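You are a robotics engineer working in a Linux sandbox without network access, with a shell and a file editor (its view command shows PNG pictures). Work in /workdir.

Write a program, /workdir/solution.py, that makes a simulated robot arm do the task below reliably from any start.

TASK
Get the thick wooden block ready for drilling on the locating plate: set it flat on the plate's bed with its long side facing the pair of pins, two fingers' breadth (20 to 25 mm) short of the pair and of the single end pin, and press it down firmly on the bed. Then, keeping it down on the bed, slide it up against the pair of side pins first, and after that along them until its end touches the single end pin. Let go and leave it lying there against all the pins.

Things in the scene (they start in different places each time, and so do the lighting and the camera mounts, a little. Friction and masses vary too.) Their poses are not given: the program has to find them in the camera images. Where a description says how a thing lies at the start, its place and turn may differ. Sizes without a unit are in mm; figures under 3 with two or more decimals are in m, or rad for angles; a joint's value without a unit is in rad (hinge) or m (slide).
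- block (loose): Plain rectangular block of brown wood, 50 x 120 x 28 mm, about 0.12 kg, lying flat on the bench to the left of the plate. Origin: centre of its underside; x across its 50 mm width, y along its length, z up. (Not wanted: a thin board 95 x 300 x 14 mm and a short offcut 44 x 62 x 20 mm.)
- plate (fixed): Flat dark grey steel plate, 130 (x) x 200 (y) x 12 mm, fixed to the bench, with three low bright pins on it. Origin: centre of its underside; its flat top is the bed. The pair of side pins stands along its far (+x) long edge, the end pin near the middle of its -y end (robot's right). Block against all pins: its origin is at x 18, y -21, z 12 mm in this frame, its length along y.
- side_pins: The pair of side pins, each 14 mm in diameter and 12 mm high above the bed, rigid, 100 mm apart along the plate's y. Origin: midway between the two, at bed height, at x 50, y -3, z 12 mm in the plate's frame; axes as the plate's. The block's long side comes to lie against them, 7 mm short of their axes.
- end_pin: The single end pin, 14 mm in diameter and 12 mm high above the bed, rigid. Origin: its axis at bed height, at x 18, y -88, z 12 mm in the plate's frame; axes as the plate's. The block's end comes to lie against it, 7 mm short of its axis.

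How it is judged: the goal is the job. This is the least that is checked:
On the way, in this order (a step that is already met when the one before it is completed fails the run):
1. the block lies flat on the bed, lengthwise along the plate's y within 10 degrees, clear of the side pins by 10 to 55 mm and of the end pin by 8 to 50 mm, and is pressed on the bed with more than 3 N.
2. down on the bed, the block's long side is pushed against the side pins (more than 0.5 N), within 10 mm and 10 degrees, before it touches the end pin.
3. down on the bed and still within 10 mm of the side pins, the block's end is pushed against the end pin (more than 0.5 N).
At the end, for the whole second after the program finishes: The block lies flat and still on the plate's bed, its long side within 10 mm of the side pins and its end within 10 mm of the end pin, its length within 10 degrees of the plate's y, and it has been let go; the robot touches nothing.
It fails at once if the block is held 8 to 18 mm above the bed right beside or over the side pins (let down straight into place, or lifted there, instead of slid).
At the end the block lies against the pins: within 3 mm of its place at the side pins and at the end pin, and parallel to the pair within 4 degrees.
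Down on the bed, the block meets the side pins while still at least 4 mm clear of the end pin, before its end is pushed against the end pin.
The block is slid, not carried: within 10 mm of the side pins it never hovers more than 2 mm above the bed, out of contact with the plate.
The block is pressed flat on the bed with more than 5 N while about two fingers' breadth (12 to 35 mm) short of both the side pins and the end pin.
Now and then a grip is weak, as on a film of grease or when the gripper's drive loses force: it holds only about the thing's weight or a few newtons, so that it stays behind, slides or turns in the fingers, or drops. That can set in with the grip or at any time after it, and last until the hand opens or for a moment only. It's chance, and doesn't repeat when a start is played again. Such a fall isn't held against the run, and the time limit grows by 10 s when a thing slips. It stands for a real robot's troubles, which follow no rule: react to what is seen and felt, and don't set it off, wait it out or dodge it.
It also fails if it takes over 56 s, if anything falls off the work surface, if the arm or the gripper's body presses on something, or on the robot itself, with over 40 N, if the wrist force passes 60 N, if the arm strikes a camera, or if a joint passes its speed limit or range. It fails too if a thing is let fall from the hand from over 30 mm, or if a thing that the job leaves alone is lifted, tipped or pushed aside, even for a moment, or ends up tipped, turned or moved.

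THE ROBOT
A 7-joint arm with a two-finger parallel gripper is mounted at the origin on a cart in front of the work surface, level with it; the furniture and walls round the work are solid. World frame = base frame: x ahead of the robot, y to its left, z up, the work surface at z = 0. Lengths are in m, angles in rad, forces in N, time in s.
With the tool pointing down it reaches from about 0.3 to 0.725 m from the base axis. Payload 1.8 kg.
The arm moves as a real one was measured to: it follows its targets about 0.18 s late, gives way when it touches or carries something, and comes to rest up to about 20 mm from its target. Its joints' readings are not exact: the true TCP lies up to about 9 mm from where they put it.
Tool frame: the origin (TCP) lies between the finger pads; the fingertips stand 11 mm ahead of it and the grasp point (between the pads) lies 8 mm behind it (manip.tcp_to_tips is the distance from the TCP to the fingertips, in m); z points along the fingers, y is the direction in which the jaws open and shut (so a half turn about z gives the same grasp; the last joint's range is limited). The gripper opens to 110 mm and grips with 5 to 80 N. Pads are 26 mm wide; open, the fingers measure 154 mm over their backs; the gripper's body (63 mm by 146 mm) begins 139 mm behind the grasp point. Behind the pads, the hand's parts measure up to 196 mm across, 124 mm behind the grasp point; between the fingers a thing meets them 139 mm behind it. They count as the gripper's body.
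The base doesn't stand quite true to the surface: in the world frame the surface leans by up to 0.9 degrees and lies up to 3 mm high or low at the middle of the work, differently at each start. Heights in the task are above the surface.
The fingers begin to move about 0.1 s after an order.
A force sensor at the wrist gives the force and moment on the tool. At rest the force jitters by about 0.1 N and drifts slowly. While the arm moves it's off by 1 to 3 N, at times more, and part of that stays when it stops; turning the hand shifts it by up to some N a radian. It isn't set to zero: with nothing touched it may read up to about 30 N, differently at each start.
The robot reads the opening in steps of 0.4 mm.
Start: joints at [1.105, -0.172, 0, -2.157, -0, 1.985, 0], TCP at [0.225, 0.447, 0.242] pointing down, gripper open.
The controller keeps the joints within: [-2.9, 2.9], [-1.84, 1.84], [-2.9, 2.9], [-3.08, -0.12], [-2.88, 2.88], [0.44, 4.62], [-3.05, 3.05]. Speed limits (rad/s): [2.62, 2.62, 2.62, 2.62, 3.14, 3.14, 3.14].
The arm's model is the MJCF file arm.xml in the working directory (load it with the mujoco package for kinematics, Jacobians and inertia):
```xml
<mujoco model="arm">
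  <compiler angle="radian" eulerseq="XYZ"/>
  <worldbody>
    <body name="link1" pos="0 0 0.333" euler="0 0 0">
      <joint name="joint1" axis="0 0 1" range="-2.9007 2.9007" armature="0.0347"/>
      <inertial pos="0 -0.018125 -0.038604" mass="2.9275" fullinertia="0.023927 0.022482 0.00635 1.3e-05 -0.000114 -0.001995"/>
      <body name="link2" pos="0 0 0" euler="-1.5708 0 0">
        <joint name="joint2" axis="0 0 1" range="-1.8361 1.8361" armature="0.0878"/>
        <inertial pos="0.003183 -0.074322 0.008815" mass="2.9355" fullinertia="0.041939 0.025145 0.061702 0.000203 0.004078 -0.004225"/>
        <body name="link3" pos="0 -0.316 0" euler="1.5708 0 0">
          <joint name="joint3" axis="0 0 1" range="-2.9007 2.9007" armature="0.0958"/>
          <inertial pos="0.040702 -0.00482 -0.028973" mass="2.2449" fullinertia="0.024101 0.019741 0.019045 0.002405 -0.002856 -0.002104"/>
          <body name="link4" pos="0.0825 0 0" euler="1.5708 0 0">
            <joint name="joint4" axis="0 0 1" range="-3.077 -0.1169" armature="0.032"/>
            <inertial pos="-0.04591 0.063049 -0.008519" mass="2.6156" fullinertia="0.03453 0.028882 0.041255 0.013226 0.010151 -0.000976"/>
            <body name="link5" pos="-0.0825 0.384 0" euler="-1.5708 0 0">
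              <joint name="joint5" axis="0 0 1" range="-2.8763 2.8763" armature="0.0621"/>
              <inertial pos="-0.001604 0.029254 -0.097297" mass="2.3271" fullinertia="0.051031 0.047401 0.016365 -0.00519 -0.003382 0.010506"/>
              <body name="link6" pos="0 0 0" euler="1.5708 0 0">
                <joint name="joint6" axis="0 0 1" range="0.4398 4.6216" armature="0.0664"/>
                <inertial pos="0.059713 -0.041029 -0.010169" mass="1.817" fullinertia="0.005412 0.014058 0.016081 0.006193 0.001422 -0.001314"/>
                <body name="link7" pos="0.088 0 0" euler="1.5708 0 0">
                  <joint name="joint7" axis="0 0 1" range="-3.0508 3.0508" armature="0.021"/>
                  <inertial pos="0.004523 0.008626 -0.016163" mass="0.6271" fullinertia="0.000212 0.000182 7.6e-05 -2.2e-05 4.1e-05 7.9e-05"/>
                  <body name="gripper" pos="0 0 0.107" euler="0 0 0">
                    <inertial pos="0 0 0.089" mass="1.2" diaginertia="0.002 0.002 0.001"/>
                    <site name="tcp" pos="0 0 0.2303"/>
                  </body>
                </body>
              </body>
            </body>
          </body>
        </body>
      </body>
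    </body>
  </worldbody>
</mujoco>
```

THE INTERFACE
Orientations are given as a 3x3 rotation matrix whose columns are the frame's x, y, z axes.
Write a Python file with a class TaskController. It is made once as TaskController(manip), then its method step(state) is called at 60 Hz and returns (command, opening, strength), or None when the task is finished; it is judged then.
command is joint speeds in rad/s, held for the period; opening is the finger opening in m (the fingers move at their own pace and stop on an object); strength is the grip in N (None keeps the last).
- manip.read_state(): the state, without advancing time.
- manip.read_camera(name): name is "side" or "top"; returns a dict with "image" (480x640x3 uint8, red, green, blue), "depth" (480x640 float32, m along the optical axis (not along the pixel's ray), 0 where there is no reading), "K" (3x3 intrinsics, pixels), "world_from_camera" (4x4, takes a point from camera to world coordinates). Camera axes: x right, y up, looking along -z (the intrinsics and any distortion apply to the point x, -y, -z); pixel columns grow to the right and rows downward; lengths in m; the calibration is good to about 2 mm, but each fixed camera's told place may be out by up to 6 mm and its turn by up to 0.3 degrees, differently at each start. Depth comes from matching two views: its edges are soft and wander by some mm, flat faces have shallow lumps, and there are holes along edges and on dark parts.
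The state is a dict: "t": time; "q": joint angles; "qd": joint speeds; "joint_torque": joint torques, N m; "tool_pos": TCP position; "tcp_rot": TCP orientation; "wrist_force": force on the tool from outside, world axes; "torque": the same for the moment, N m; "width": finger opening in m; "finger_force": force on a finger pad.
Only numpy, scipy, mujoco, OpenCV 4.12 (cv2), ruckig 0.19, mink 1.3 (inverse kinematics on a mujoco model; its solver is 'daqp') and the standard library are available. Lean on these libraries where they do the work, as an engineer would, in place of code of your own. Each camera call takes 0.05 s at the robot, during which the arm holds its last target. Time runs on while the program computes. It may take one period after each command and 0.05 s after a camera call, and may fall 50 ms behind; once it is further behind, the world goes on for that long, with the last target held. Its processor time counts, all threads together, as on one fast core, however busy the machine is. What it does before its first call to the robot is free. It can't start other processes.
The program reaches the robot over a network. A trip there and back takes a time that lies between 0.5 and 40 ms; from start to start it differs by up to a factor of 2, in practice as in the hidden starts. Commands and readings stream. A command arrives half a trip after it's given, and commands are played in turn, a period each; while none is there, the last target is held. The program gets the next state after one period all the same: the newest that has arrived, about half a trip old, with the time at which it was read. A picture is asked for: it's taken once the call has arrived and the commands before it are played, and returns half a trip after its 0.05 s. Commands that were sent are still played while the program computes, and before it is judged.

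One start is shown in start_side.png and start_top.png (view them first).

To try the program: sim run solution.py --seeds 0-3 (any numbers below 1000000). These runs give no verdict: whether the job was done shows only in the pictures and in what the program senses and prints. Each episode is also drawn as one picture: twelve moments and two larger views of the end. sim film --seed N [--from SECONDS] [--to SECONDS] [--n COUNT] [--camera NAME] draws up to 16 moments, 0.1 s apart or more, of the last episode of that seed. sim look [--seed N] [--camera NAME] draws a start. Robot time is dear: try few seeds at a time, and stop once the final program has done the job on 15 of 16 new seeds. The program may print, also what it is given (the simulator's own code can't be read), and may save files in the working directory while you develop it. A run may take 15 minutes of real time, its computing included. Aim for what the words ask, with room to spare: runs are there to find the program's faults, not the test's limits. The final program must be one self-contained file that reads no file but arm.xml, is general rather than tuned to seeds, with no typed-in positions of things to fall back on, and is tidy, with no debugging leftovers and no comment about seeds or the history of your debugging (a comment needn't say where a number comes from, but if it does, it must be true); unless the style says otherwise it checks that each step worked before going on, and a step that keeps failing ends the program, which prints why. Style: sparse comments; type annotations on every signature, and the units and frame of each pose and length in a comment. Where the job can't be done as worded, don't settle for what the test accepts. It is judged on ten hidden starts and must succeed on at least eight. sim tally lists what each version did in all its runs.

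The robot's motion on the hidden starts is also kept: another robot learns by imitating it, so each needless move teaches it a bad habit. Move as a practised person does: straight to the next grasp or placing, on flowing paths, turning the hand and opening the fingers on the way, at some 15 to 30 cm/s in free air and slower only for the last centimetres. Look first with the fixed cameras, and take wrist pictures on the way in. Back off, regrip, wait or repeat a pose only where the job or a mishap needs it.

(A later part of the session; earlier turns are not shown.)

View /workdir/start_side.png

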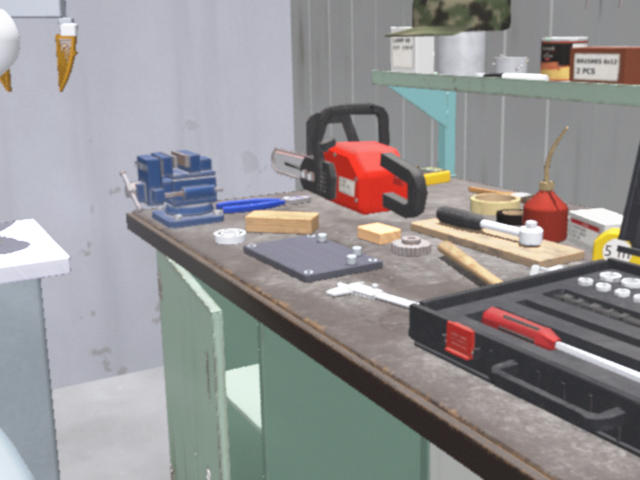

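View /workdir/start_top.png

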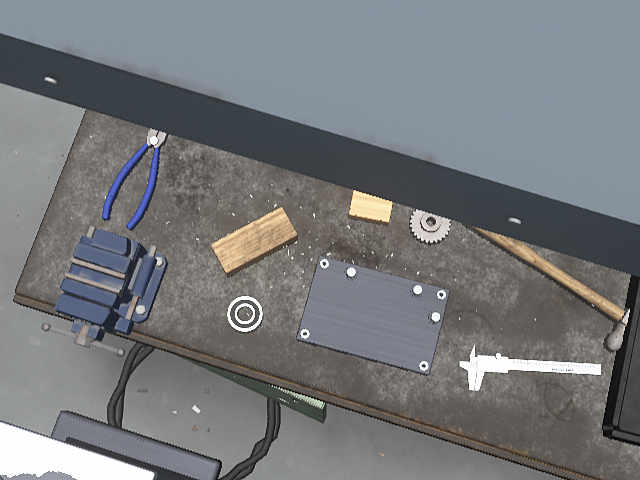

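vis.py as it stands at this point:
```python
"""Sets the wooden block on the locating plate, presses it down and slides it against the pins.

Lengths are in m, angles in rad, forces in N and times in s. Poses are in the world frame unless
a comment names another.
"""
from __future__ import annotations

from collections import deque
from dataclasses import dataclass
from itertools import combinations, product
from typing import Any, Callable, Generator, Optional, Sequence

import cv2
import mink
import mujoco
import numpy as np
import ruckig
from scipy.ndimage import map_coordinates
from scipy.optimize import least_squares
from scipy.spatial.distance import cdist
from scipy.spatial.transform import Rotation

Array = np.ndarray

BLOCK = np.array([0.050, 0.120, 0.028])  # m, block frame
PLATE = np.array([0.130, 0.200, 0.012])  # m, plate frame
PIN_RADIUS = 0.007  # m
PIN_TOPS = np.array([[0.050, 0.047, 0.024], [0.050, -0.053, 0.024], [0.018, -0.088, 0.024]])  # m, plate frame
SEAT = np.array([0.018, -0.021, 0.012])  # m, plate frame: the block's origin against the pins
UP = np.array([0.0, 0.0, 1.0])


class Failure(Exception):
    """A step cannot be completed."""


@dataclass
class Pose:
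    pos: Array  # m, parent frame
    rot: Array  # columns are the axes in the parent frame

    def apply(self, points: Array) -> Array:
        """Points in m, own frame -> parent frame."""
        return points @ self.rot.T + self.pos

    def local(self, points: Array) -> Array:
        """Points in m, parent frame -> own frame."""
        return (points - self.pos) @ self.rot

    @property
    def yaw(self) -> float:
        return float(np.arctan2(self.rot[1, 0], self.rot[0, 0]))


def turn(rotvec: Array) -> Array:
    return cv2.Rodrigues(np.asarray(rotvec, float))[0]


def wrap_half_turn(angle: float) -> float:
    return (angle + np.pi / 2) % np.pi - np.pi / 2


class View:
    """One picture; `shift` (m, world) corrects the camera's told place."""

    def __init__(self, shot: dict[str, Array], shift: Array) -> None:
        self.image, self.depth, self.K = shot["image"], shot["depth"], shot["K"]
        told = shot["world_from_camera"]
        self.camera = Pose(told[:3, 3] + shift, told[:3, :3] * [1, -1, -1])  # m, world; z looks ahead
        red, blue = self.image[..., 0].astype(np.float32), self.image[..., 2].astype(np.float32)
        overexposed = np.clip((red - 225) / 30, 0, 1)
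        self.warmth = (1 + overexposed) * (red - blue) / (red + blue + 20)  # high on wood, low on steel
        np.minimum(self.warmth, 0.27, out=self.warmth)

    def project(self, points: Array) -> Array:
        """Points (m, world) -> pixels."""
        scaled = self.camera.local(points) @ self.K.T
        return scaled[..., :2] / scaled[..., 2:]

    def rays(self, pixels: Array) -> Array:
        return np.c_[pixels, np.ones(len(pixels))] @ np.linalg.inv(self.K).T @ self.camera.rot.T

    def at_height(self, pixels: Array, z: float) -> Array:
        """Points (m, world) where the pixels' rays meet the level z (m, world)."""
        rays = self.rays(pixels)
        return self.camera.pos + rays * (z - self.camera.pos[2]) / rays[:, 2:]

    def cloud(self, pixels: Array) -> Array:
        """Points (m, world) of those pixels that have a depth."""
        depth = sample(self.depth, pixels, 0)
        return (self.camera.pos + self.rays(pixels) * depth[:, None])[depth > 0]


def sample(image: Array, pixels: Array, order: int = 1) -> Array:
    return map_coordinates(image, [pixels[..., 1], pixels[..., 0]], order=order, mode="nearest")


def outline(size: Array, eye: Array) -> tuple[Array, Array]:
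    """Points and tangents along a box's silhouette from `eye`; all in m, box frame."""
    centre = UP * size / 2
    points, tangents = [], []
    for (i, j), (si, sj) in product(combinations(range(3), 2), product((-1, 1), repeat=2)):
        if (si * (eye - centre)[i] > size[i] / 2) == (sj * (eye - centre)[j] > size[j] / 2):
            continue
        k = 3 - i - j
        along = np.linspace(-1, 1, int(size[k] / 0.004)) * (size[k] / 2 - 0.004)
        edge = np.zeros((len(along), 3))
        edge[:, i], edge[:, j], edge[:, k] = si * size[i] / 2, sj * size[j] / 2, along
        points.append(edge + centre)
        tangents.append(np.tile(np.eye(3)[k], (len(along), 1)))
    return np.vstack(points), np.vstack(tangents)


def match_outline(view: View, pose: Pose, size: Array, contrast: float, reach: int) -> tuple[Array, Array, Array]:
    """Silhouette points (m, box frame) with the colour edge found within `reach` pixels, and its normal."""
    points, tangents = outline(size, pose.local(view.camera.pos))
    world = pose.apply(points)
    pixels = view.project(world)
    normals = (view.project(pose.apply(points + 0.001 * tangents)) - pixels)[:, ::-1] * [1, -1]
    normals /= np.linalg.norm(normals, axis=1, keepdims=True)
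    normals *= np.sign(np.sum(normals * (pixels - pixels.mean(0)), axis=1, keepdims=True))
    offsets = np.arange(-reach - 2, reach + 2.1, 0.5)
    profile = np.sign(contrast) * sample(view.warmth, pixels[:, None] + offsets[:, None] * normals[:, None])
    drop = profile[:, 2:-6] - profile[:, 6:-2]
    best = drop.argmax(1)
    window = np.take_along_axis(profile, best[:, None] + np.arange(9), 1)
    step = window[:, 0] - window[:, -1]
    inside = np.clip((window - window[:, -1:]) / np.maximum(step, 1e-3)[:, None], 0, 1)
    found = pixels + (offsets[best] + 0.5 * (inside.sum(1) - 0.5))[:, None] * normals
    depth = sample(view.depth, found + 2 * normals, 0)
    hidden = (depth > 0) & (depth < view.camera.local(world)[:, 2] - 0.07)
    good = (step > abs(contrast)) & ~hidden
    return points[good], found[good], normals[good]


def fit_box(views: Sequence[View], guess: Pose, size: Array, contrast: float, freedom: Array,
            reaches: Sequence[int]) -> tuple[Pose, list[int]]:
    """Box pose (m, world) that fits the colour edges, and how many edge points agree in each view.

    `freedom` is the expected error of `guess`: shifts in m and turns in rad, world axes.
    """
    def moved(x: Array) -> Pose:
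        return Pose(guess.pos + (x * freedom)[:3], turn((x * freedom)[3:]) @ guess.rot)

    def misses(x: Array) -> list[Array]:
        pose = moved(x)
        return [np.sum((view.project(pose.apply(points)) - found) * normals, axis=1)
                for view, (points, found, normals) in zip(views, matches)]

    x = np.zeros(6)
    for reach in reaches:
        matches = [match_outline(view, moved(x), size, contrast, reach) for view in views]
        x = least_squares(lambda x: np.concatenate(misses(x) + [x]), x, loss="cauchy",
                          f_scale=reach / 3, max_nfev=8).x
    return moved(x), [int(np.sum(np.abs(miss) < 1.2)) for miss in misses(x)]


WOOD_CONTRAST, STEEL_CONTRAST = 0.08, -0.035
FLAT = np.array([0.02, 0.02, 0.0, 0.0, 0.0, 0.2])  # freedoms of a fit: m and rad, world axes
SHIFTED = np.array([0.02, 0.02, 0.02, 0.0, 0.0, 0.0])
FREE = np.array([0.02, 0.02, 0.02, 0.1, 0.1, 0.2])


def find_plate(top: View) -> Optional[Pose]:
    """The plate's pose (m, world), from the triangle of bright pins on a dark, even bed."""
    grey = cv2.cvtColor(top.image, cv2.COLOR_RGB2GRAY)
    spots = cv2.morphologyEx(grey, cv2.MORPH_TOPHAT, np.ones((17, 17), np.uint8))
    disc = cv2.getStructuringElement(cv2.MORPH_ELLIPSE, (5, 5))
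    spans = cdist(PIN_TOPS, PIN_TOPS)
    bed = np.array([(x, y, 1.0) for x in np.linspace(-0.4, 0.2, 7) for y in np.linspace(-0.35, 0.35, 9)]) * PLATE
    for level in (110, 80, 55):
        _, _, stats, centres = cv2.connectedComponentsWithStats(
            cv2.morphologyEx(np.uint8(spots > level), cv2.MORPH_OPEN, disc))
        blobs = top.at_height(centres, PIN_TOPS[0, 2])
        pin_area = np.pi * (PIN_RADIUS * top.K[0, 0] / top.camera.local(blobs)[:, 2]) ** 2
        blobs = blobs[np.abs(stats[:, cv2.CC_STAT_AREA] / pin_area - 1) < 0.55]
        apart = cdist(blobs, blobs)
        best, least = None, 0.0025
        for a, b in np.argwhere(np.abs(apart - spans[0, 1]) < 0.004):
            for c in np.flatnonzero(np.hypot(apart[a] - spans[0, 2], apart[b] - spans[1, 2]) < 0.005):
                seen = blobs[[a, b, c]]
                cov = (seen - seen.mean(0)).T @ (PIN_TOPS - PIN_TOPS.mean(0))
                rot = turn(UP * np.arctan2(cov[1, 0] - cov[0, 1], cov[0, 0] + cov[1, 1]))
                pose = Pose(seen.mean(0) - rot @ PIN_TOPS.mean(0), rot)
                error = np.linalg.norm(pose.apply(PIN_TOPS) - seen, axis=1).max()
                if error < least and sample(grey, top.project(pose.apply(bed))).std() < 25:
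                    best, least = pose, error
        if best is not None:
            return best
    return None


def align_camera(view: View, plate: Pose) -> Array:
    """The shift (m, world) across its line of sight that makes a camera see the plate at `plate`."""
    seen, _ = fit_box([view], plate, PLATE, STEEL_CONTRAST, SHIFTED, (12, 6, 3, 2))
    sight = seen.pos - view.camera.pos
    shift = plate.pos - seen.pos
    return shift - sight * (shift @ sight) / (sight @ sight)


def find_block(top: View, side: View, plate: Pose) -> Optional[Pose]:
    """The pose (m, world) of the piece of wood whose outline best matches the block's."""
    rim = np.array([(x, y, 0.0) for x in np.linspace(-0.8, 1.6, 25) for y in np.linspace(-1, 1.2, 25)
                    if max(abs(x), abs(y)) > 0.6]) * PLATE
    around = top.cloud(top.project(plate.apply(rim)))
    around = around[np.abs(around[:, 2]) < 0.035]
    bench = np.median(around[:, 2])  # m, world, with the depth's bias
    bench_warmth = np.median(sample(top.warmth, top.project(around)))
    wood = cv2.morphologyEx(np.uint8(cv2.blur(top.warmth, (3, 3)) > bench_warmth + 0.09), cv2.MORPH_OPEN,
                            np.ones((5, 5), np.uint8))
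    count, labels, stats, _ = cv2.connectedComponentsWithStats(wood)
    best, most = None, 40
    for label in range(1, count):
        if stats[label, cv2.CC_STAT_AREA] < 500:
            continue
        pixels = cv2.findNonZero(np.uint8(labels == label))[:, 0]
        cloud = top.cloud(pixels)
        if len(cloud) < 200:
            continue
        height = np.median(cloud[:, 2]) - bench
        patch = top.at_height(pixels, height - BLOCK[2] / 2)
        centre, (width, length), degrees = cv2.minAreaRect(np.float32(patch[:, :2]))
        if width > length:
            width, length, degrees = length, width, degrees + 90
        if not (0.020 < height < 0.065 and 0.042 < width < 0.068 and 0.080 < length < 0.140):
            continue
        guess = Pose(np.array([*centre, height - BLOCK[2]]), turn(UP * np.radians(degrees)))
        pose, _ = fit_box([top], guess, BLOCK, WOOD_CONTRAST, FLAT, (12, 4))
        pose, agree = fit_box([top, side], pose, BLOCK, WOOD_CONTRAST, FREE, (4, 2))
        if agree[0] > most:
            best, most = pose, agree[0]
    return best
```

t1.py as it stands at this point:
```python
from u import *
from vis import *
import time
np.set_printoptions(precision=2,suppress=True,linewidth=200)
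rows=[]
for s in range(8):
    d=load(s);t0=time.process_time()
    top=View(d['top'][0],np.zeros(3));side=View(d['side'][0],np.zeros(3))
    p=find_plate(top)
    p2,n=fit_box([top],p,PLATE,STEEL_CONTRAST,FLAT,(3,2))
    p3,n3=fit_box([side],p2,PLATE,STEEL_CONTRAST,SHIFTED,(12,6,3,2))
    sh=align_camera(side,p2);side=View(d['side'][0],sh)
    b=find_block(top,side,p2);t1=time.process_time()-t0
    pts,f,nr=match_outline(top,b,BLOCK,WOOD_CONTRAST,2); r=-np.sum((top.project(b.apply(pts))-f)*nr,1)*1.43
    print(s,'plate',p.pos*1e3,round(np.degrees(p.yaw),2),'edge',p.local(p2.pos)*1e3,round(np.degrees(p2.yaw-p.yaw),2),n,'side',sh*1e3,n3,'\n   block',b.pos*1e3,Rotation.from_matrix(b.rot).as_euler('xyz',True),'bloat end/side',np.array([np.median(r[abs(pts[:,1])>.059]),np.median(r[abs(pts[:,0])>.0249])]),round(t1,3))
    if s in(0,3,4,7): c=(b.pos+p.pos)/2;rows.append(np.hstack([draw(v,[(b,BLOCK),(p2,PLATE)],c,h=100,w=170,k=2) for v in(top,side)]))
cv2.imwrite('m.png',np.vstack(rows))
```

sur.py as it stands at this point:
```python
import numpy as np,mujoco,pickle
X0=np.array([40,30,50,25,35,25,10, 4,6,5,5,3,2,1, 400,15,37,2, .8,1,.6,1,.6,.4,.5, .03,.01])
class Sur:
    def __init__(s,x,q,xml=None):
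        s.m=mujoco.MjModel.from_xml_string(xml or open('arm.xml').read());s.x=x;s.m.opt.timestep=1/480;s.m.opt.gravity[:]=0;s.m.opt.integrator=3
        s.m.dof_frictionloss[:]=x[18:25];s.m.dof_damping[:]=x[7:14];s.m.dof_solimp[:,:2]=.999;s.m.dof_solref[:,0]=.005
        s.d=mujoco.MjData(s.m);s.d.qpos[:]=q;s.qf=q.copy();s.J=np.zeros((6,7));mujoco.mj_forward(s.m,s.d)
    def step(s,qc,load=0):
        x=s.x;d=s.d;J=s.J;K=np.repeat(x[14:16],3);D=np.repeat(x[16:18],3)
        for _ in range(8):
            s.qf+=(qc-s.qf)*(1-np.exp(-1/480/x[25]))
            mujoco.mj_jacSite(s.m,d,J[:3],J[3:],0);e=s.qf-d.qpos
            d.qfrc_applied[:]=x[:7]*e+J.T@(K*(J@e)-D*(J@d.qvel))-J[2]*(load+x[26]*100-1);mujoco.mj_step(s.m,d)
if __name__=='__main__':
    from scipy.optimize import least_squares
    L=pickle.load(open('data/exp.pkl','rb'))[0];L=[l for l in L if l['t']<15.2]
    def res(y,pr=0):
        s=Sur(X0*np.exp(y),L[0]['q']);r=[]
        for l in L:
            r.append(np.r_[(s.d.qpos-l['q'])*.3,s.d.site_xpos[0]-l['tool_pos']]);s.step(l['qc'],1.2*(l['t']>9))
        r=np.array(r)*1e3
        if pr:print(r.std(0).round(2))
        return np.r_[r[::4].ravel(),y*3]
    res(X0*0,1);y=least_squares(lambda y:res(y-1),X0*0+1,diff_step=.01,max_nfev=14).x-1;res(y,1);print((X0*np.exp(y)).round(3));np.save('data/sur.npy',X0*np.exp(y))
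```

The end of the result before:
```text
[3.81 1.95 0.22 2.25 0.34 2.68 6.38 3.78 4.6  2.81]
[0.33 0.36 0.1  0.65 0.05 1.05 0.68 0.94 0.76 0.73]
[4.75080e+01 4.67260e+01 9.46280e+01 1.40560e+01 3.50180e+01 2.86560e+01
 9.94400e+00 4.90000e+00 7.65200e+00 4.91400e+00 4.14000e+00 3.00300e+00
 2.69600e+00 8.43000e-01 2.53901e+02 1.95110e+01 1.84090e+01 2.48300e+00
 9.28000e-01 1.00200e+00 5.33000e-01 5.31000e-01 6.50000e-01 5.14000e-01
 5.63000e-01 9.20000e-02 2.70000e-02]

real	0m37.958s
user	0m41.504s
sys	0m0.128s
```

```bash
cd /workdir; python - <<'E'
s=open('vis.py').read()
s=s.replace("""        overexposed = np.clip((red - 225) / 30, 0, 1)
        self.warmth = (1 + overexposed) * (red - blue) / (red + blue + 20)  # high on wood, low on steel
        np.minimum(self.warmth, 0.27, out=self.warmth)
""","""        warmth = (red - blue) / (red + blue + 20)  # high on wood, low on steel, even in shadow
        overexposed = np.clip((red - 225) / 30, 0, 1)
        self.warmth = np.minimum((1 + overexposed) * warmth, 0.27)
        self.vivid = np.uint8(cv2.blur(warmth, (3, 3)) > 0.45)  # the orange fingers, paint
""")
a=s.index('def match_outline');b=s.index('WOOD_CONTRAST, STEEL')
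s=s[:a]+'''def best_shift(view: View, pixels: Array, normals: Array, contrast: float, roam: int) -> Array:
    """The shift, up to `roam` pixels, that lays most of an outline on colour edges."""
    shifts = np.mgrid[-roam:roam + 1, -roam:roam + 1].reshape(2, -1).T
    inner, outer = (sample(view.warmth, (pixels + k * normals)[::2] + shifts[:, None], 0) for k in (-1.5, 1.5))
    return shifts[np.clip((inner - outer) / contrast, 0, 1.5).sum(1).argmax()]


def match_outline(view: View, pose: Pose, size: Array, contrast: float, roam: int) -> tuple[Array, Array, Array]:
    """Silhouette points (m, box frame), with the pixel and normal of the colour edge found at each."""
    points, tangents = outline(size, pose.local(view.camera.pos))
    world = pose.apply(points)
    pixels = view.project(world)
    normals = (view.project(pose.apply(points + 0.001 * tangents)) - pixels)[:, ::-1] * [1, -1]
    normals /= np.linalg.norm(normals, axis=1, keepdims=True)
    normals *= np.sign(np.sum(normals * (pixels - pixels.mean(0)), axis=1, keepdims=True))
    pixels += best_shift(view, pixels, normals, contrast, roam)
    offsets = np.arange(-4.5, 4.6, 0.5)
    profile = np.sign(contrast) * sample(view.warmth, pixels[:, None] + offsets[:, None] * normals[:, None])
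    best = (profile[:, 2:-6] - profile[:, 6:-2]).argmax(1)
    window = np.take_along_axis(profile, best[:, None] + np.arange(9), 1)
    step = window[:, 0] - window[:, -1]
    inside = np.clip((window - window[:, -1:]) / np.maximum(step, 1e-3)[:, None], 0, 1)
    found = pixels + (offsets[best] + 0.5 * (inside.sum(1) - 0.5))[:, None] * normals
    good = step > abs(contrast)
    for k in (-2, 2):
        good &= sample(view.vivid, found + k * normals, 0) == 0
    for k in (2, 7):
        depth = sample(view.depth, found + k * normals, 0)
        good &= (depth == 0) | (depth > view.camera.local(world)[:, 2] - 0.12)
    return points[good], found[good], normals[good]


def fit_box(views: Sequence[View], guess: Pose, size: Array, contrast: float, freedom: Array,
            roam: int) -> tuple[Pose, list[int]]:
    """Box pose (m, world) that fits the colour edges, and how many edge points agree in each view.

    `freedom` is the expected error of `guess`: shifts in m and turns in rad, world axes.
    """
    def moved(x: Array) -> Pose:
        return Pose(guess.pos + (x * freedom)[:3], turn((x * freedom)[3:]) @ guess.rot)

    def misses(x: Array) -> list[Array]:
        pose = moved(x)
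        return [np.sum((view.project(pose.apply(points)) - found) * normals, axis=1)
                for view, (points, found, normals) in zip(views, matches)]

    def residuals(x: Array) -> Array:
        return np.concatenate(misses(x) + [x])

    x = np.zeros(6)
    for search, scale in ((roam, 2.0), (0, 1.0), (0, 0.6)):
        matches = [match_outline(view, moved(x), size, contrast, search) for view in views]
        x = least_squares(residuals, x, loss="soft_l1" if search else "cauchy", f_scale=scale, max_nfev=10).x
    return moved(x), [int(np.sum(np.abs(miss) < 1.2)) for miss in misses(x)]


'''+s[b:]
s=s.replace("SHIFTED, (12, 6, 3, 2))","SHIFTED, 16)").replace("FLAT, (12, 4))","FLAT, 14)").replace("FREE, (4, 2))","FREE, 5)")
open('vis.py','w').write(s)
s=open('t1.py').read()
s=s.replace("(3,2))","0)").replace("(12,6,3,2))","16)").replace("CONTRAST,2)","CONTRAST,0)").replace("(0,3,4,7)","(5,7)")
open('t1.py','w').write(s)
E
python t1.py
cat > ctl.py <<'E'


DT = 1 / 60  # s
LAG_STEPS = 12  # the arm follows this many periods late
SERVO_P, SERVO_I = 0.8, 3.0  # pose servo; the second in 1/s
FORCE_GAIN = 0.005  # m/s per N
STICTION = np.array([0.006, 0.010, 0.0, 0.007, 0.0, 0.010, 0.018])  # rad a target leads before its joint moves
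JOINT_SPEED = 2.0  # rad/s
TURN_SPEED = 1.4  # rad/s, of the hand

Command = tuple[Array, float, float]  # joint speeds in rad/s, opening in m, grip in N
Steps = Generator[Command, None, Any]


def rotvec(rot: Array) -> Array:
    return Rotation.from_matrix(rot).as_rotvec()


def progress(length: float, speed: float, slow_end: float) -> Array:
    """Distance (m) along a path at each period, at up to `speed` (m/s) and gently over the last `slow_end` (m)."""
    legs = [(length, 0.0, speed)]
    if slow_end > 0:
        gentle = min(speed, 0.06)
        legs = [(length - slow_end, gentle, speed)] * (length > slow_end + 0.01) + [(length, 0.0, gentle)]
    planner, wish, out = ruckig.Ruckig(1, DT), ruckig.InputParameter(1), ruckig.OutputParameter(1)
    wish.current_position, wish.max_acceleration, wish.max_jerk = [0.0], [0.7], [4.0]
    distances = []
    for end, end_speed, limit in legs:
        wish.target_position, wish.target_velocity, wish.max_velocity = [end], [end_speed], [limit]
        while planner.update(wish, out) == ruckig.Result.Working:
            distances.append(out.new_position[0])
            out.pass_to_input(wish)
    return np.array(distances + [length])


class Arm:
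    """Servos the soft arm to a TCP pose, and to a force along the directions in `pushes`."""

    def __init__(self) -> None:
        model = mujoco.MjModel.from_xml_path("arm.xml")
        self.ik = mink.Configuration(model)
        self.reach = mink.FrameTask("tcp", "site", position_cost=1.0, orientation_cost=0.5)
        self.elbow = mink.PostureTask(model, [0, 0, 0.05, 0, 0, 0, 0], gain=0.05)
        self.elbow.set_target(np.zeros(7))
        self.limits = [mink.ConfigurationLimit(model, min_distance_from_limits=0.08)]
        self.state: dict[str, Any] = {}
        self.goal = Pose(np.zeros(3), np.eye(3))  # m, world
        self.past_goals: deque[Pose] = deque(maxlen=LAG_STEPS)
        self.past_states: deque[dict[str, Any]] = deque(maxlen=LAG_STEPS)
        self.bias = np.zeros(6)  # m and rad, world axes: what is added to the goal to overcome loads
        self.error = np.zeros(6)  # m and rad, world axes
        self.lead = np.zeros(7)  # rad
        self.pushes: dict[str, tuple[Array, float]] = {}  # unit direction (world) and force in N
        self.force_zero = np.zeros(3)  # N, world axes
        self.opening, self.strength = 0.110, 35.0  # m, N

    def sense(self, state: dict[str, Any]) -> None:
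        if not self.state:
            self.ik.update(state["q"])
            self.goal = Pose(state["tool_pos"], state["tcp_rot"])
        self.state = state
        self.past_states.append(state)

    @property
    def tcp(self) -> Pose:
        """Measured pose in m, world."""
        return Pose(self.state["tool_pos"], self.state["tcp_rot"])

    @property
    def velocity(self) -> Array:
        """In m/s, world axes."""
        old = self.past_states[0]
        return (self.state["tool_pos"] - old["tool_pos"]) / max(self.state["t"] - old["t"], DT)

    @property
    def effort(self) -> Array:
        """The force the hand exerts, in N, world axes."""
        return self.force_zero - np.mean([state["wrist_force"] for state in self.past_states][-4:], axis=0)

    def tare(self) -> None:
        self.force_zero = np.mean([state["wrist_force"] for state in self.past_states], axis=0)

    def command(self) -> Command:
        self.past_goals.append(self.goal)
        due = self.past_goals[0]
        error = np.r_[due.pos - self.tcp.pos, rotvec(due.rot @ self.tcp.rot.T)]
        for direction, force in self.pushes.values():
            error[:3] -= direction * (error[:3] @ direction)
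            self.bias[:3] += direction * DT * FORCE_GAIN * np.clip(force - self.effort @ direction, -7, 7)
        self.error += 0.5 * (error - self.error)
        bound = np.repeat([0.045, 0.15], 3)
        self.bias = np.clip(self.bias + SERVO_I * DT * error, -bound, bound)
        offset = self.bias + SERVO_P * self.error
        self.reach.set_target(mink.SE3.from_rotation_and_translation(
            mink.SO3.from_matrix(turn(offset[3:]) @ self.goal.rot), self.goal.pos + offset[:3]))
        speeds = mink.solve_ik(self.ik, [self.reach, self.elbow], DT, "daqp", damping=1e-5, limits=self.limits)
        speeds /= max(1.0, np.abs(speeds).max() / JOINT_SPEED)
        self.ik.integrate_inplace(speeds, DT)
        return speeds, self.opening, self.strength

    def move(self, goal: Pose, speed: float, via: Sequence[Array] = (), slow_end: float = 0.0) -> Steps:
        """Follows the Bezier curve through the control points `via` (m, world), turning on the way."""
        start = self.goal
        path = BPoly(np.array([start.pos, *via, goal.pos])[:, None], [0, 1])(np.linspace(0, 1, 400))
        steps = np.diff(path, axis=0, prepend=path[:1])
        level = np.linalg.norm(steps[:, :2], axis=1) + 1e-7
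        swing = rotvec(goal.rot @ start.rot.T)
        turning = level / level.sum() * np.linalg.norm(swing) * speed / TURN_SPEED
        arc = np.cumsum(np.maximum(np.linalg.norm(steps, axis=1), turning) + 1e-9)
        turned = np.cumsum(level) / level.sum()
        for s in progress(float(arc[-1]), speed, slow_end):
            self.goal = Pose(np.array([np.interp(s, arc, axis) for axis in path.T]),
                             turn(swing * np.interp(s, arc, turned)) @ start.rot)
            yield self.command()

    def hold(self, seconds: float) -> Steps:
        for _ in range(round(seconds / DT)):
            yield self.command()

    def settle(self, tolerance: float, seconds: float) -> Steps:
        """Waits until the TCP rests within `tolerance` (m) of its goal, pushed directions aside."""
        for command in self.hold(seconds):
            yield command
            miss = self.goal.pos - self.tcp.pos
            for direction, _ in self.pushes.values():
                miss -= direction * (miss @ direction)
            if np.linalg.norm(miss) < tolerance and np.linalg.norm(self.velocity) < 8 * tolerance:
                return

    def push(self, name: str, direction: Array, force: float) -> Steps:
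        """Pushes until something stops the hand with about `force` (N); returns whether it did."""
        self.pushes[name] = (direction, force)
        firm = 0
        for command in self.hold(3.0):
            yield command
            stopped = self.effort @ direction > 0.85 * force and abs(self.velocity @ direction) < 0.002
            firm = firm + 1 if stopped else 0
            if firm * DT >= 0.15:
                return True
        return False

    def relax(self) -> Steps:
        """Takes all load off, so that the hand stays where it is when the fingers open."""
        self.pushes.clear()
        start, count = self.ik.q, 24
        for k in range(1, count + 10):
            share = 0.5 - 0.5 * np.cos(np.pi * min(k / count, 1.0))
            if k <= count:
                rest = self.state["q"]
            speeds = np.clip((start + share * (rest - start) - self.ik.q) / DT, -JOINT_SPEED, JOINT_SPEED)
            self.ik.integrate_inplace(speeds, DT)
            yield speeds, self.opening, self.strength
        self.goal = self.tcp
        self.past_goals.clear()
        self.bias, self.error = np.zeros(6), np.zeros(6)
E
sed -i 's/^from scipy.ndimage/from scipy.interpolate import BPoly\nfrom scipy.ndimage/' vis.py
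cat > tune.py <<'E'
import sys
src=open('vis.py').read()+open('ctl.py').read();exec(src)
from sur import *
np.set_printoptions(precision=1,suppress=True,linewidth=200,floatmode='fixed')
x=np.load('data/sur.npy')
def down(yaw): return turn(UP*yaw)@turn([-.2,0,0])@np.array([[0,-1,0],[-1,0,0],[0,0,-1.]])
def trial(delay):
    a=Arm();q=np.array([1.105,-.17,0,-2.158,0,1.985,0]);s=Sur(x,q);qc=q.copy();H=deque(maxlen=delay+1);t=[0];load=[0]
    def st(): H.append(dict(t=t[0],q=s.d.qpos.copy(),tool_pos=s.d.site_xpos[0].copy(),tcp_rot=s.d.site_xmat[0].reshape(3,3).copy(),wrist_force=np.zeros(3)));a.sense(H[0])
    def run(g):
        P=[]
        for v,_,_ in g: qc[:]+=v*DT;s.step(qc,load[0]);t[0]+=DT;st();P.append(a.tcp.pos)
        return np.array(P)
    st();o=[]
    for g,v,via,se in((Pose(np.array([.56,-.18,.023]),down(.8)),.3,[[.56,-.18,.24]]*2,.025),(Pose(np.array([.45,-.35,.06]),down(0)),.25,[[.56,-.18,.09]]*2+[[.45,-.35,.09]],0),(Pose(np.array([.456,-.355,.035]),down(0)),.05,[[.456,-.355,.05]],0)):
        run(a.move(g,v,via,se));run(a.hold(.2));e1=a.tcp.pos-g.pos;t0=t[0];run(a.settle(.002,1.));o.append('%s %.2f %.1f'%(e1*1e3,t[0]-t0,np.degrees(np.linalg.norm(rotvec(g.rot@a.tcp.rot.T)))))
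        if not load[0]:run(a.hold(.5))
        load[0]=1.2
    P=run(a.hold(2))-g.pos
    return ' | '.join(o)+' hunt %s T %.1f'%(np.abs(P).max(0)*1e3,t[0])
for LAG_STEPS in(11,13):
  for SERVO_P,SERVO_I in((0,2),(.8,3),(1.5,4),(1.5,7),(2.5,8)):
    for dl in(0,2):print(LAG_STEPS,SERVO_P,SERVO_I,dl,trial(dl))
E
python tune.py
```

```text
0 plate [ 421.44 -292.63    0.  ] 2.61 edge [-0.01  0.26  0.  ] -0.08 [170] side [ 4.02 -1.69  0.47] [155] 
   block [ 592.15 -147.55    1.31] [-0.01 -1.11 82.5 ] bloat end/side [-0.42 -0.17] 0.08
1 plate [ 433.55 -356.61    0.  ] 10.24 edge [0.04 0.2  0.  ] 0.04 [170] side [-10.36   6.22   3.39] [147] 
   block [ 557.81 -205.53   -1.64] [  0.51   0.57 139.35] bloat end/side [-0.62 -0.03] 0.072
2 plate [ 473.53 -306.63    0.  ] -9.55 edge [0.13 0.15 0.  ] 0.04 [170] side [ 3.52 -2.44 -2.56] [145] 
   block [ 581.44 -119.42    3.71] [ 0.2  -0.72 24.6 ] bloat end/side [-0.29 -0.5 ] 0.076
3 plate [ 423.68 -321.7     0.  ] 1.98 edge [0.41 0.01 0.  ] -0.09 [169] side [0.26 1.7  6.19] [154] 
   block [ 567.94 -211.72    1.18] [  0.46   2.37 159.26] bloat end/side [-0.65 -0.26] 0.072
4 plate [ 516.5  -354.74    0.  ] -9.59 edge [0.7  0.26 0.  ] -0.4 [167] side [-4.66  2.13 -1.6 ] [152] 
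   block [ 566.46 -162.1    -0.26] [ 1.   -0.3  76.78] bloat end/side [-1.17 -0.37] 0.076
5 plate [ 520.35 -376.94    0.  ] -5.13 edge [1.35 0.25 0.  ] -0.12 [152] side [ 0.08 -0.67 -2.1 ] [130] 
   block [ 532.42 -178.82    7.69] [ -2.96   2.09 142.95] bloat end/side [-1.45 -0.06] 0.085
6 plate [ 479.08 -391.11    0.  ] -2.75 edge [-0.08  0.05  0.  ] 0.02 [170] side [-0.67 -1.82 -6.62] [147] 
   block [ 567.4  -194.27   -0.81] [-0.04  0.41 35.36] bloat end/side [ 0.03 -0.37] 0.079
7 plate [ 431.16 -397.23    0.  ] -6.36 edge [0.38 0.26 0.  ] 0.14 [170] side [ 5.67 -2.83 -0.04] [151] 
   block [ 556.24 -136.22    4.81] [ 0.36 -1.93 11.9 ] bloat end/side [-0.32 -0.48] 0.079
11 0 2 0 [ 2.4  0.3 -2.5] 0.82 0.3 | [-8.9 -1.7 -1.3] 0.68 1.1 | [ 1.6  3.7 -3.3] 1.00 0.1 hunt [2.4 1.9 2.3] T 11.7
11 0 2 2 [ 4.1 -1.6 -8.2] 0.47 0.5 | [-13.9  -7.6  -1.5] 1.00 1.1 | [-0.5  4.6 -1.3] 1.00 0.4 hunt [1.2 2.4 2.5] T 11.7
11 0.8 3 0 [-1.8  1.2 -5.8] 0.82 0.3 | [-5.1 -6.1 -1.0] 1.00 0.4 | [-2.2 -0.4 -6.1] 0.97 0.0 hunt [0.5 1.7 0.6] T 12.0
11 0.8 3 2 [-3.5  2.4 -6.8] 0.85 0.4 | [ -5.9 -12.0   3.9] 1.00 0.7 | [-2.3  1.7 -8.9] 0.95 0.1 hunt [0.4 1.7 0.9] T 12.0
11 1.5 4 0 [ 0.5  0.8 -8.9] 0.58 0.2 | [ -3.5  -0.1 -10.8] 1.00 1.1 | [ 2.0  0.8 -6.0] 0.57 0.3 hunt [0.9 0.6 0.6] T 11.4
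11 1.5 4 2 [  2.5  17.4 -25.1] 1.00 0.9 | [-101.2 -177.5   -0.9] 1.00 14.0 | [  8.7 -38.9  57.1] 1.00 5.5 hunt [113.6 178.9 133.6] T 12.2
11 1.5 7 0 [ 1.4 -2.6 -8.4] 1.00 0.2 | [-11.1   4.8 -24.2] 1.00 2.1 | [-38.5  -4.3 -37.3] 1.00 9.9 hunt [126.2 149.6 123.0] T 12.2
11 1.5 7 2 [ -58.4 -139.3   30.8] 1.00 13.7 | [111.4 135.7 -40.2] 1.00 9.6 | [ 35.6 -85.2 136.1] 1.00 12.0 hunt [171.9 194.9 168.4] T 12.2
11 2.5 8 0 [-25.0  46.8  42.7] 1.00 5.1 | [ 50.0  82.6 -98.3] 1.00 9.6 | [120.6  77.2 -32.1] 1.00 9.1 hunt [160.3 157.9 174.7] T 12.2
11 2.5 8 2 [21.0 65.6 71.6] 1.00 5.9 | [ 16.9 -32.2  48.0] 1.00 11.4 | [ 24.9 -32.6 179.3] 1.00 10.0 hunt [186.3 189.1 200.6] T 12.2
13 0 2 0 [ 0.7 -0.5  2.1] 0.17 0.1 | [-6.5  4.4  0.5] 0.42 0.9 | [ 1.3  1.8 -2.5] 1.00 0.1 hunt [2.0 1.5 1.6] T 10.8
13 0 2 2 [ 3.5  0.4 -3.5] 0.57 0.3 | [-10.4  -1.6   0.1] 1.00 0.9 | [ 0.2  5.5 -2.6] 1.00 0.2 hunt [1.5 1.5 2.2] T 11.8
13 0.8 3 0 [-1.0  1.7 -4.8] 0.88 0.2 | [-2.9 -3.3 -0.2] 1.00 0.2 | [-0.7  2.5 -4.7] 0.98 0.1 hunt [1.2 1.3 0.7] T 12.1
13 0.8 3 2 [-3.6  1.1 -3.2] 1.00 0.2 | [-3.9 -8.5  3.3] 1.00 0.3 | [-2.7  0.5 -7.5] 0.95 0.1 hunt [0.3 1.6 0.8] T 12.2
13 1.5 4 0 [ 0.1  0.7 -7.4] 0.58 0.2 | [-4.1 -3.5 -6.2] 1.00 0.4 | [ 0.2 -1.9 -3.9] 0.62 0.2 hunt [0.8 1.3 1.6] T 11.4
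13 1.5 4 2 [ -1.0   7.0 -20.0] 1.00 1.1 | [10.2 23.7  8.0] 1.00 2.6 | [61.8 79.2 -5.6] 1.00 12.0 hunt [126.0 156.2 123.4] T 12.2
13 1.5 7 0 [ 1.2 -2.7 -6.2] 0.92 0.1 | [-8.9 -9.9 -7.5] 1.00 1.4 | [  8.1  19.6 -14.5] 1.00 12.4 hunt [ 99.1 155.0  89.5] T 12.1
13 1.5 7 2 [ -5.9 -26.2 -88.2] 1.00 6.5 | [  43.6 -143.1  125.2] 1.00 13.2 | [-147.8 -195.3   84.0] 1.00 13.6 hunt [171.0 196.2 167.8] T 12.2
13 2.5 8 0 [-34.0 -96.6 -97.8] 1.00 7.5 | [ 82.9 -82.2 114.1] 1.00 8.6 | [-132.1 -181.2  105.6] 1.00 10.6 hunt [168.8 175.9 174.5] T 12.2
13 2.5 8 2 [ 30.3 128.6  52.0] 1.00 9.6 | [ 61.5 -82.6   4.6] 1.00 5.8 | [ 19.6 -10.2 -63.3] 1.00 8.5 hunt [ 84.0 211.3 140.1] T 12.2
```

```bash
cd /workdir; python - <<'E'
s=open('ctl.py').read()
a=s.index('LAG_STEPS = 12');b=s.index('JOINT_SPEED =')
s=s[:a]+'''LAG = 0.11  # s: how late the arm still follows when its damping and friction are fed forward
SERVO_GAIN = 2.5  # 1/s
FORCE_GAIN = 0.005  # m/s per N
JOINT_STIFFNESS = np.array([48, 47, 95, 14, 35, 29, 10])  # N m/rad
JOINT_DAMPING = np.array([4.9, 7.7, 4.9, 4.1, 3.0, 2.7, 0.85])  # N m s/rad
JOINT_FRICTION = np.array([0.93, 1.0, 0.0, 0.53, 0.65, 0.51, 0.56])  # N m
TOOL_STIFFNESS = np.repeat([254, 19.5], 3)  # N/m, N m/rad
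TOOL_DAMPING = np.repeat([18.4, 2.5], 3)  # N s/m, N m s/rad
SHARE, SIG, DSH = 0.85, 0.002, 1.0
'''+s[b:]
s=s.replace('''        self.past_goals: deque[Pose] = deque(maxlen=LAG_STEPS)
''','''        self.due = self.goal  # m, world: where the lagging arm should be by now
''').replace("maxlen=LAG_STEPS","maxlen=10").replace('''        self.error = np.zeros(6)  # m and rad, world axes
        self.lead = np.zeros(7)  # rad
''','''        self.heading = np.zeros(7)  # the way each joint last moved, -1 to 1
        self.lead = np.zeros(7)  # rad: how far the joint targets run ahead
''').replace('self.goal = Pose(state["tool_pos"]','self.goal = self.due = Pose(state["tool_pos"]')
a=s.index('    def command');b=s.index('    def move')
s=s[:a]+'''    def command(self) -> Command:
        behind = self.goal.pos - self.due.pos
        self.due = Pose(self.due.pos + behind * DT / LAG,
                        turn(rotvec(self.goal.rot @ self.due.rot.T) * DT / LAG) @ self.due.rot)
        error = np.r_[self.due.pos - self.tcp.pos, rotvec(self.due.rot @ self.tcp.rot.T)]
        for direction, force in self.pushes.values():
            error[:3] -= direction * (error[:3] @ direction)
            self.bias[:3] += direction * DT * FORCE_GAIN * np.clip(force - self.effort @ direction, -7, 7)
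        trust = 1 / (1 + (np.linalg.norm(behind) / 0.006) ** 2)  # at speed the error is mostly latency
        bound = np.repeat([0.045, 0.15], 3)
        self.bias = np.clip(self.bias + trust * SERVO_GAIN * DT * error, -bound, bound)
        self.reach.set_target(mink.SE3.from_rotation_and_translation(
            mink.SO3.from_matrix(turn(self.bias[3:]) @ self.goal.rot), self.goal.pos + self.bias[:3]))
        speeds = mink.solve_ik(self.ik, [self.reach, self.elbow], DT, "daqp", damping=1e-5, limits=self.limits)
        speeds /= max(1.0, np.abs(speeds).max() / JOINT_SPEED)
        self.ik.integrate_inplace(speeds, DT)
        return speeds + self.feed_forward(speeds), self.opening, self.strength

    def feed_forward(self, speeds: Array) -> Array:
        """Extra joint speeds (rad/s) that stretch the arm's springs against its damping and friction."""
        jacobian = self.ik.get_frame_jacobian("tcp", "site")
        self.heading = np.clip(self.heading + speeds * DT / SIG, -1, 1)
        torque = (SHARE * JOINT_FRICTION * self.heading + DSH * (JOINT_DAMPING * speeds
                  + jacobian.T @ (TOOL_DAMPING * (jacobian @ speeds))))
        stiffness = np.diag(JOINT_STIFFNESS) + jacobian.T * TOOL_STIFFNESS @ jacobian
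        extra = np.clip(0.4 * (np.linalg.solve(stiffness, torque) - self.lead) / DT, -0.4, 0.4)
        self.lead += extra * DT
        return extra

'''+s[b:]
s=s.replace("        start, count = self.ik.q, 24\n","        self.ik.update(self.ik.q + self.lead)\n        start, count = self.ik.q, 24\n")
s=s.replace('''        self.goal = self.tcp
        self.past_goals.clear()
        self.bias, self.error = np.zeros(6), np.zeros(6)''','''        self.goal = self.due = self.tcp
        self.bias, self.lead, self.heading = np.zeros(6), np.zeros(7), np.zeros(7)''')
open('ctl.py','w').write(s)
s=open('tune.py').read()
s=s[:s.index('for LAG_STEPS')]+'''for DSH,LAG in((1,.11),(.6,.15),(.3,.18),(0,.21)):
  for SHARE,SERVO_GAIN in((.85,0),(.85,1.5),(.85,2.5),(1.1,2)):
    for dl in(0,2):print(DSH,SHARE,SERVO_GAIN,dl,trial(dl))
'''
open('tune.py','w').write(s)
E
python tune.py
```

View /workdir/m.png

```text
1 0.85 0 0 [-2.1  1.0 -6.2] 1.00 0.4 | [-4.7 -2.4 -9.6] 1.00 0.6 | [-3.3  1.1 -9.2] 1.00 0.4 hunt [2.0 0.1 8.1] T 12.2
1 0.85 0 2 [-2.1  1.0 -6.2] 1.00 0.4 | [-5.1 -2.7 -9.6] 1.00 0.6 | [-3.5  1.2 -9.4] 1.00 0.4 hunt [2.0 0.1 8.1] T 12.2
1 0.85 1.5 0 [-1.2  0.6 -3.3] 0.38 0.1 | [-1.9 -2.1 -4.2] 0.82 0.1 | [-0.2  0.3 -4.1] 0.68 0.1 hunt [1.2 1.1 1.4] T 11.1
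1 0.85 1.5 2 [-0.9  0.2 -4.1] 0.40 0.1 | [-3.0 -3.4 -4.6] 0.90 0.1 | [-0.6  0.2 -5.3] 0.78 0.1 hunt [1.6 1.3 1.2] T 11.3
1 0.85 2.5 0 [-1.0  0.8 -2.4] 0.35 0.1 | [-0.4 -1.2 -3.9] 0.93 0.2 | [ 0.3 -0.1 -4.4] 0.55 0.1 hunt [1.3 0.3 1.7] T 11.1
1 0.85 2.5 2 [-0.9  0.0 -3.1] 0.35 0.1 | [-2.1 -2.5 -4.8] 1.00 0.2 | [ 0.3 -0.2 -6.1] 0.98 0.1 hunt [1.7 0.7 1.0] T 11.6
1 1.1 2 0 [-1.4  0.5 -3.2] 0.30 0.1 | [ 0.6 -2.0 -4.8] 0.88 0.2 | [ 0.5  0.1 -4.5] 0.80 0.2 hunt [1.3 1.0 1.8] T 11.2
1 1.1 2 2 [-1.0  0.2 -4.0] 0.32 0.2 | [-1.0 -3.7 -6.1] 1.00 0.2 | [ 1.0  1.0 -6.1] 0.88 0.2 hunt [1.5 1.2 2.2] T 11.4
0.6 0.85 0 0 [-2.2  1.0 -5.2] 1.00 0.4 | [-4.9 -1.0 -8.5] 1.00 0.5 | [-3.3  2.0 -8.3] 1.00 0.4 hunt [2.0 1.1 7.2] T 12.2
0.6 0.85 0 2 [-2.2  0.9 -4.9] 1.00 0.4 | [-5.1 -1.2 -8.4] 1.00 0.5 | [-3.4  2.1 -8.3] 1.00 0.4 hunt [2.0 1.1 7.2] T 12.2
0.6 0.85 1.5 0 [-1.5  0.5 -3.2] 0.42 0.1 | [-2.9 -1.4 -3.7] 1.00 0.1 | [-0.8  0.8 -3.1] 0.13 0.0 hunt [1.5 1.0 1.7] T 10.8
0.6 0.85 1.5 2 [-1.2  0.0 -3.6] 0.45 0.1 | [-3.4 -1.7 -3.5] 1.00 0.1 | [-1.0  0.9 -3.9] 0.50 0.1 hunt [1.4 1.2 1.4] T 11.2
0.6 0.85 2.5 0 [-1.1  0.4 -2.4] 0.28 0.1 | [-2.4 -1.0 -3.4] 0.83 0.1 | [-0.6  0.1 -3.6] 0.22 0.1 hunt [1.4 1.7 2.0] T 10.6
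0.6 0.85 2.5 2 [-0.8 -0.2 -3.0] 0.33 0.1 | [-3.0 -1.3 -3.4] 1.00 0.3 | [-0.8  0.1 -4.9] 0.77 0.1 hunt [1.3 1.4 1.3] T 11.3
0.6 1.1 2 0 [-1.7  0.4 -3.4] 0.28 0.1 | [-1.0 -1.8 -4.8] 0.93 0.1 | [ 0.2  0.1 -3.8] 0.88 0.1 hunt [1.2 0.7 1.7] T 11.3
0.6 1.1 2 2 [-1.3 -0.2 -4.0] 1.00 0.2 | [-1.8 -3.6 -4.2] 1.00 0.2 | [ 0.4  0.2 -4.7] 0.97 0.2 hunt [1.4 1.2 2.0] T 12.2
0.3 0.85 0 0 [-2.4  0.9 -4.4] 1.00 0.4 | [-4.9 -0.3 -7.8] 1.00 0.4 | [-3.2  2.5 -7.7] 1.00 0.4 hunt [2.0 1.6 6.7] T 12.2
0.3 0.85 0 2 [-2.3  0.9 -3.9] 1.00 0.4 | [-5.0 -0.4 -7.4] 1.00 0.4 | [-3.3  2.5 -7.6] 1.00 0.4 hunt [2.0 1.6 6.7] T 12.2
0.3 0.85 1.5 0 [-1.7  0.6 -2.9] 0.47 0.1 | [-2.7 -0.9 -3.3] 1.00 0.2 | [-0.8  1.0 -2.5] 0.08 0.1 hunt [1.6 1.0 1.7] T 10.8
0.3 0.85 1.5 2 [-1.5  0.2 -3.0] 0.48 0.1 | [-3.2 -1.0 -2.7] 0.28 0.2 | [ 0.3  2.4 -2.4] 0.50 0.0 hunt [2.0 0.8 1.0] T 10.5
0.3 0.85 2.5 0 [-1.3  0.5 -2.0] 0.30 0.2 | [-2.5 -0.7 -3.2] 0.90 0.1 | [-0.9  0.5 -3.2] 0.20 0.0 hunt [1.3 1.4 1.6] T 10.6
0.3 0.85 2.5 2 [-1.0 -0.1 -2.4] 0.35 0.1 | [-3.3 -0.5 -2.4] 0.97 0.1 | [-1.0  0.2 -4.0] 0.82 0.1 hunt [1.4 1.2 1.5] T 11.4
0.3 1.1 2 0 [-2.0  0.4 -3.2] 0.30 0.1 | [-1.3 -1.1 -4.6] 0.95 0.1 | [-0.2  0.1 -3.4] 0.20 0.1 hunt [1.6 1.4 2.8] T 10.7
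0.3 1.1 2 2 [-1.5 -0.1 -3.6] 0.35 0.2 | [-1.6 -1.2 -4.7] 1.00 0.1 | [-0.1  0.1 -4.3] 0.32 0.1 hunt [1.9 1.6 2.9] T 10.9
0 0.85 0 0 [-2.5  0.8 -3.7] 1.00 0.3 | [-5.0  0.1 -7.0] 1.00 0.4 | [-3.2  2.9 -7.2] 1.00 0.4 hunt [1.9 1.9 6.5] T 12.2
0 0.85 0 2 [-2.5  0.8 -3.0] 1.00 0.3 | [-5.1  0.0 -6.4] 1.00 0.4 | [-3.3  2.9 -6.8] 1.00 0.4 hunt [1.9 1.9 6.5] T 12.2
0 0.85 1.5 0 [-2.0  0.6 -2.4] 0.50 0.2 | [-2.2 -0.4 -2.6] 0.28 0.2 | [ 0.8  2.9 -1.7] 0.35 0.1 hunt [1.8 0.6 0.6] T 10.4
0 0.85 1.5 2 [-1.8  0.2 -2.2] 0.53 0.1 | [-2.9 -0.4 -1.8] 0.32 0.2 | [ 0.7  3.2 -1.5] 0.48 0.0 hunt [1.8 0.7 0.9] T 10.6
0 0.85 2.5 0 [-1.7  0.5 -1.7] 0.33 0.2 | [-2.0 -0.2 -2.8] 1.00 0.2 | [-1.2  0.6 -2.8] 0.13 0.1 hunt [1.2 1.4 1.7] T 10.7
0 0.85 2.5 2 [-1.3 -0.1 -1.7] 0.38 0.2 | [-3.1  0.2 -1.8] 1.00 0.2 | [-1.1  0.4 -2.9] 0.50 0.1 hunt [1.3 1.7 1.8] T 11.1
0 1.1 2 0 [-2.3  0.5 -3.0] 0.35 0.1 | [-1.7 -0.2 -4.5] 1.00 0.1 | [-0.5  0.2 -3.3] 0.23 0.1 hunt [1.5 1.5 2.6] T 10.8
0 1.1 2 2 [-1.9 -0.0 -3.0] 0.38 0.2 | [-1.4 -0.7 -3.7] 1.00 0.2 | [-0.4 -0.0 -3.8] 0.35 0.1 hunt [1.9 1.7 2.7] T 11.0
```

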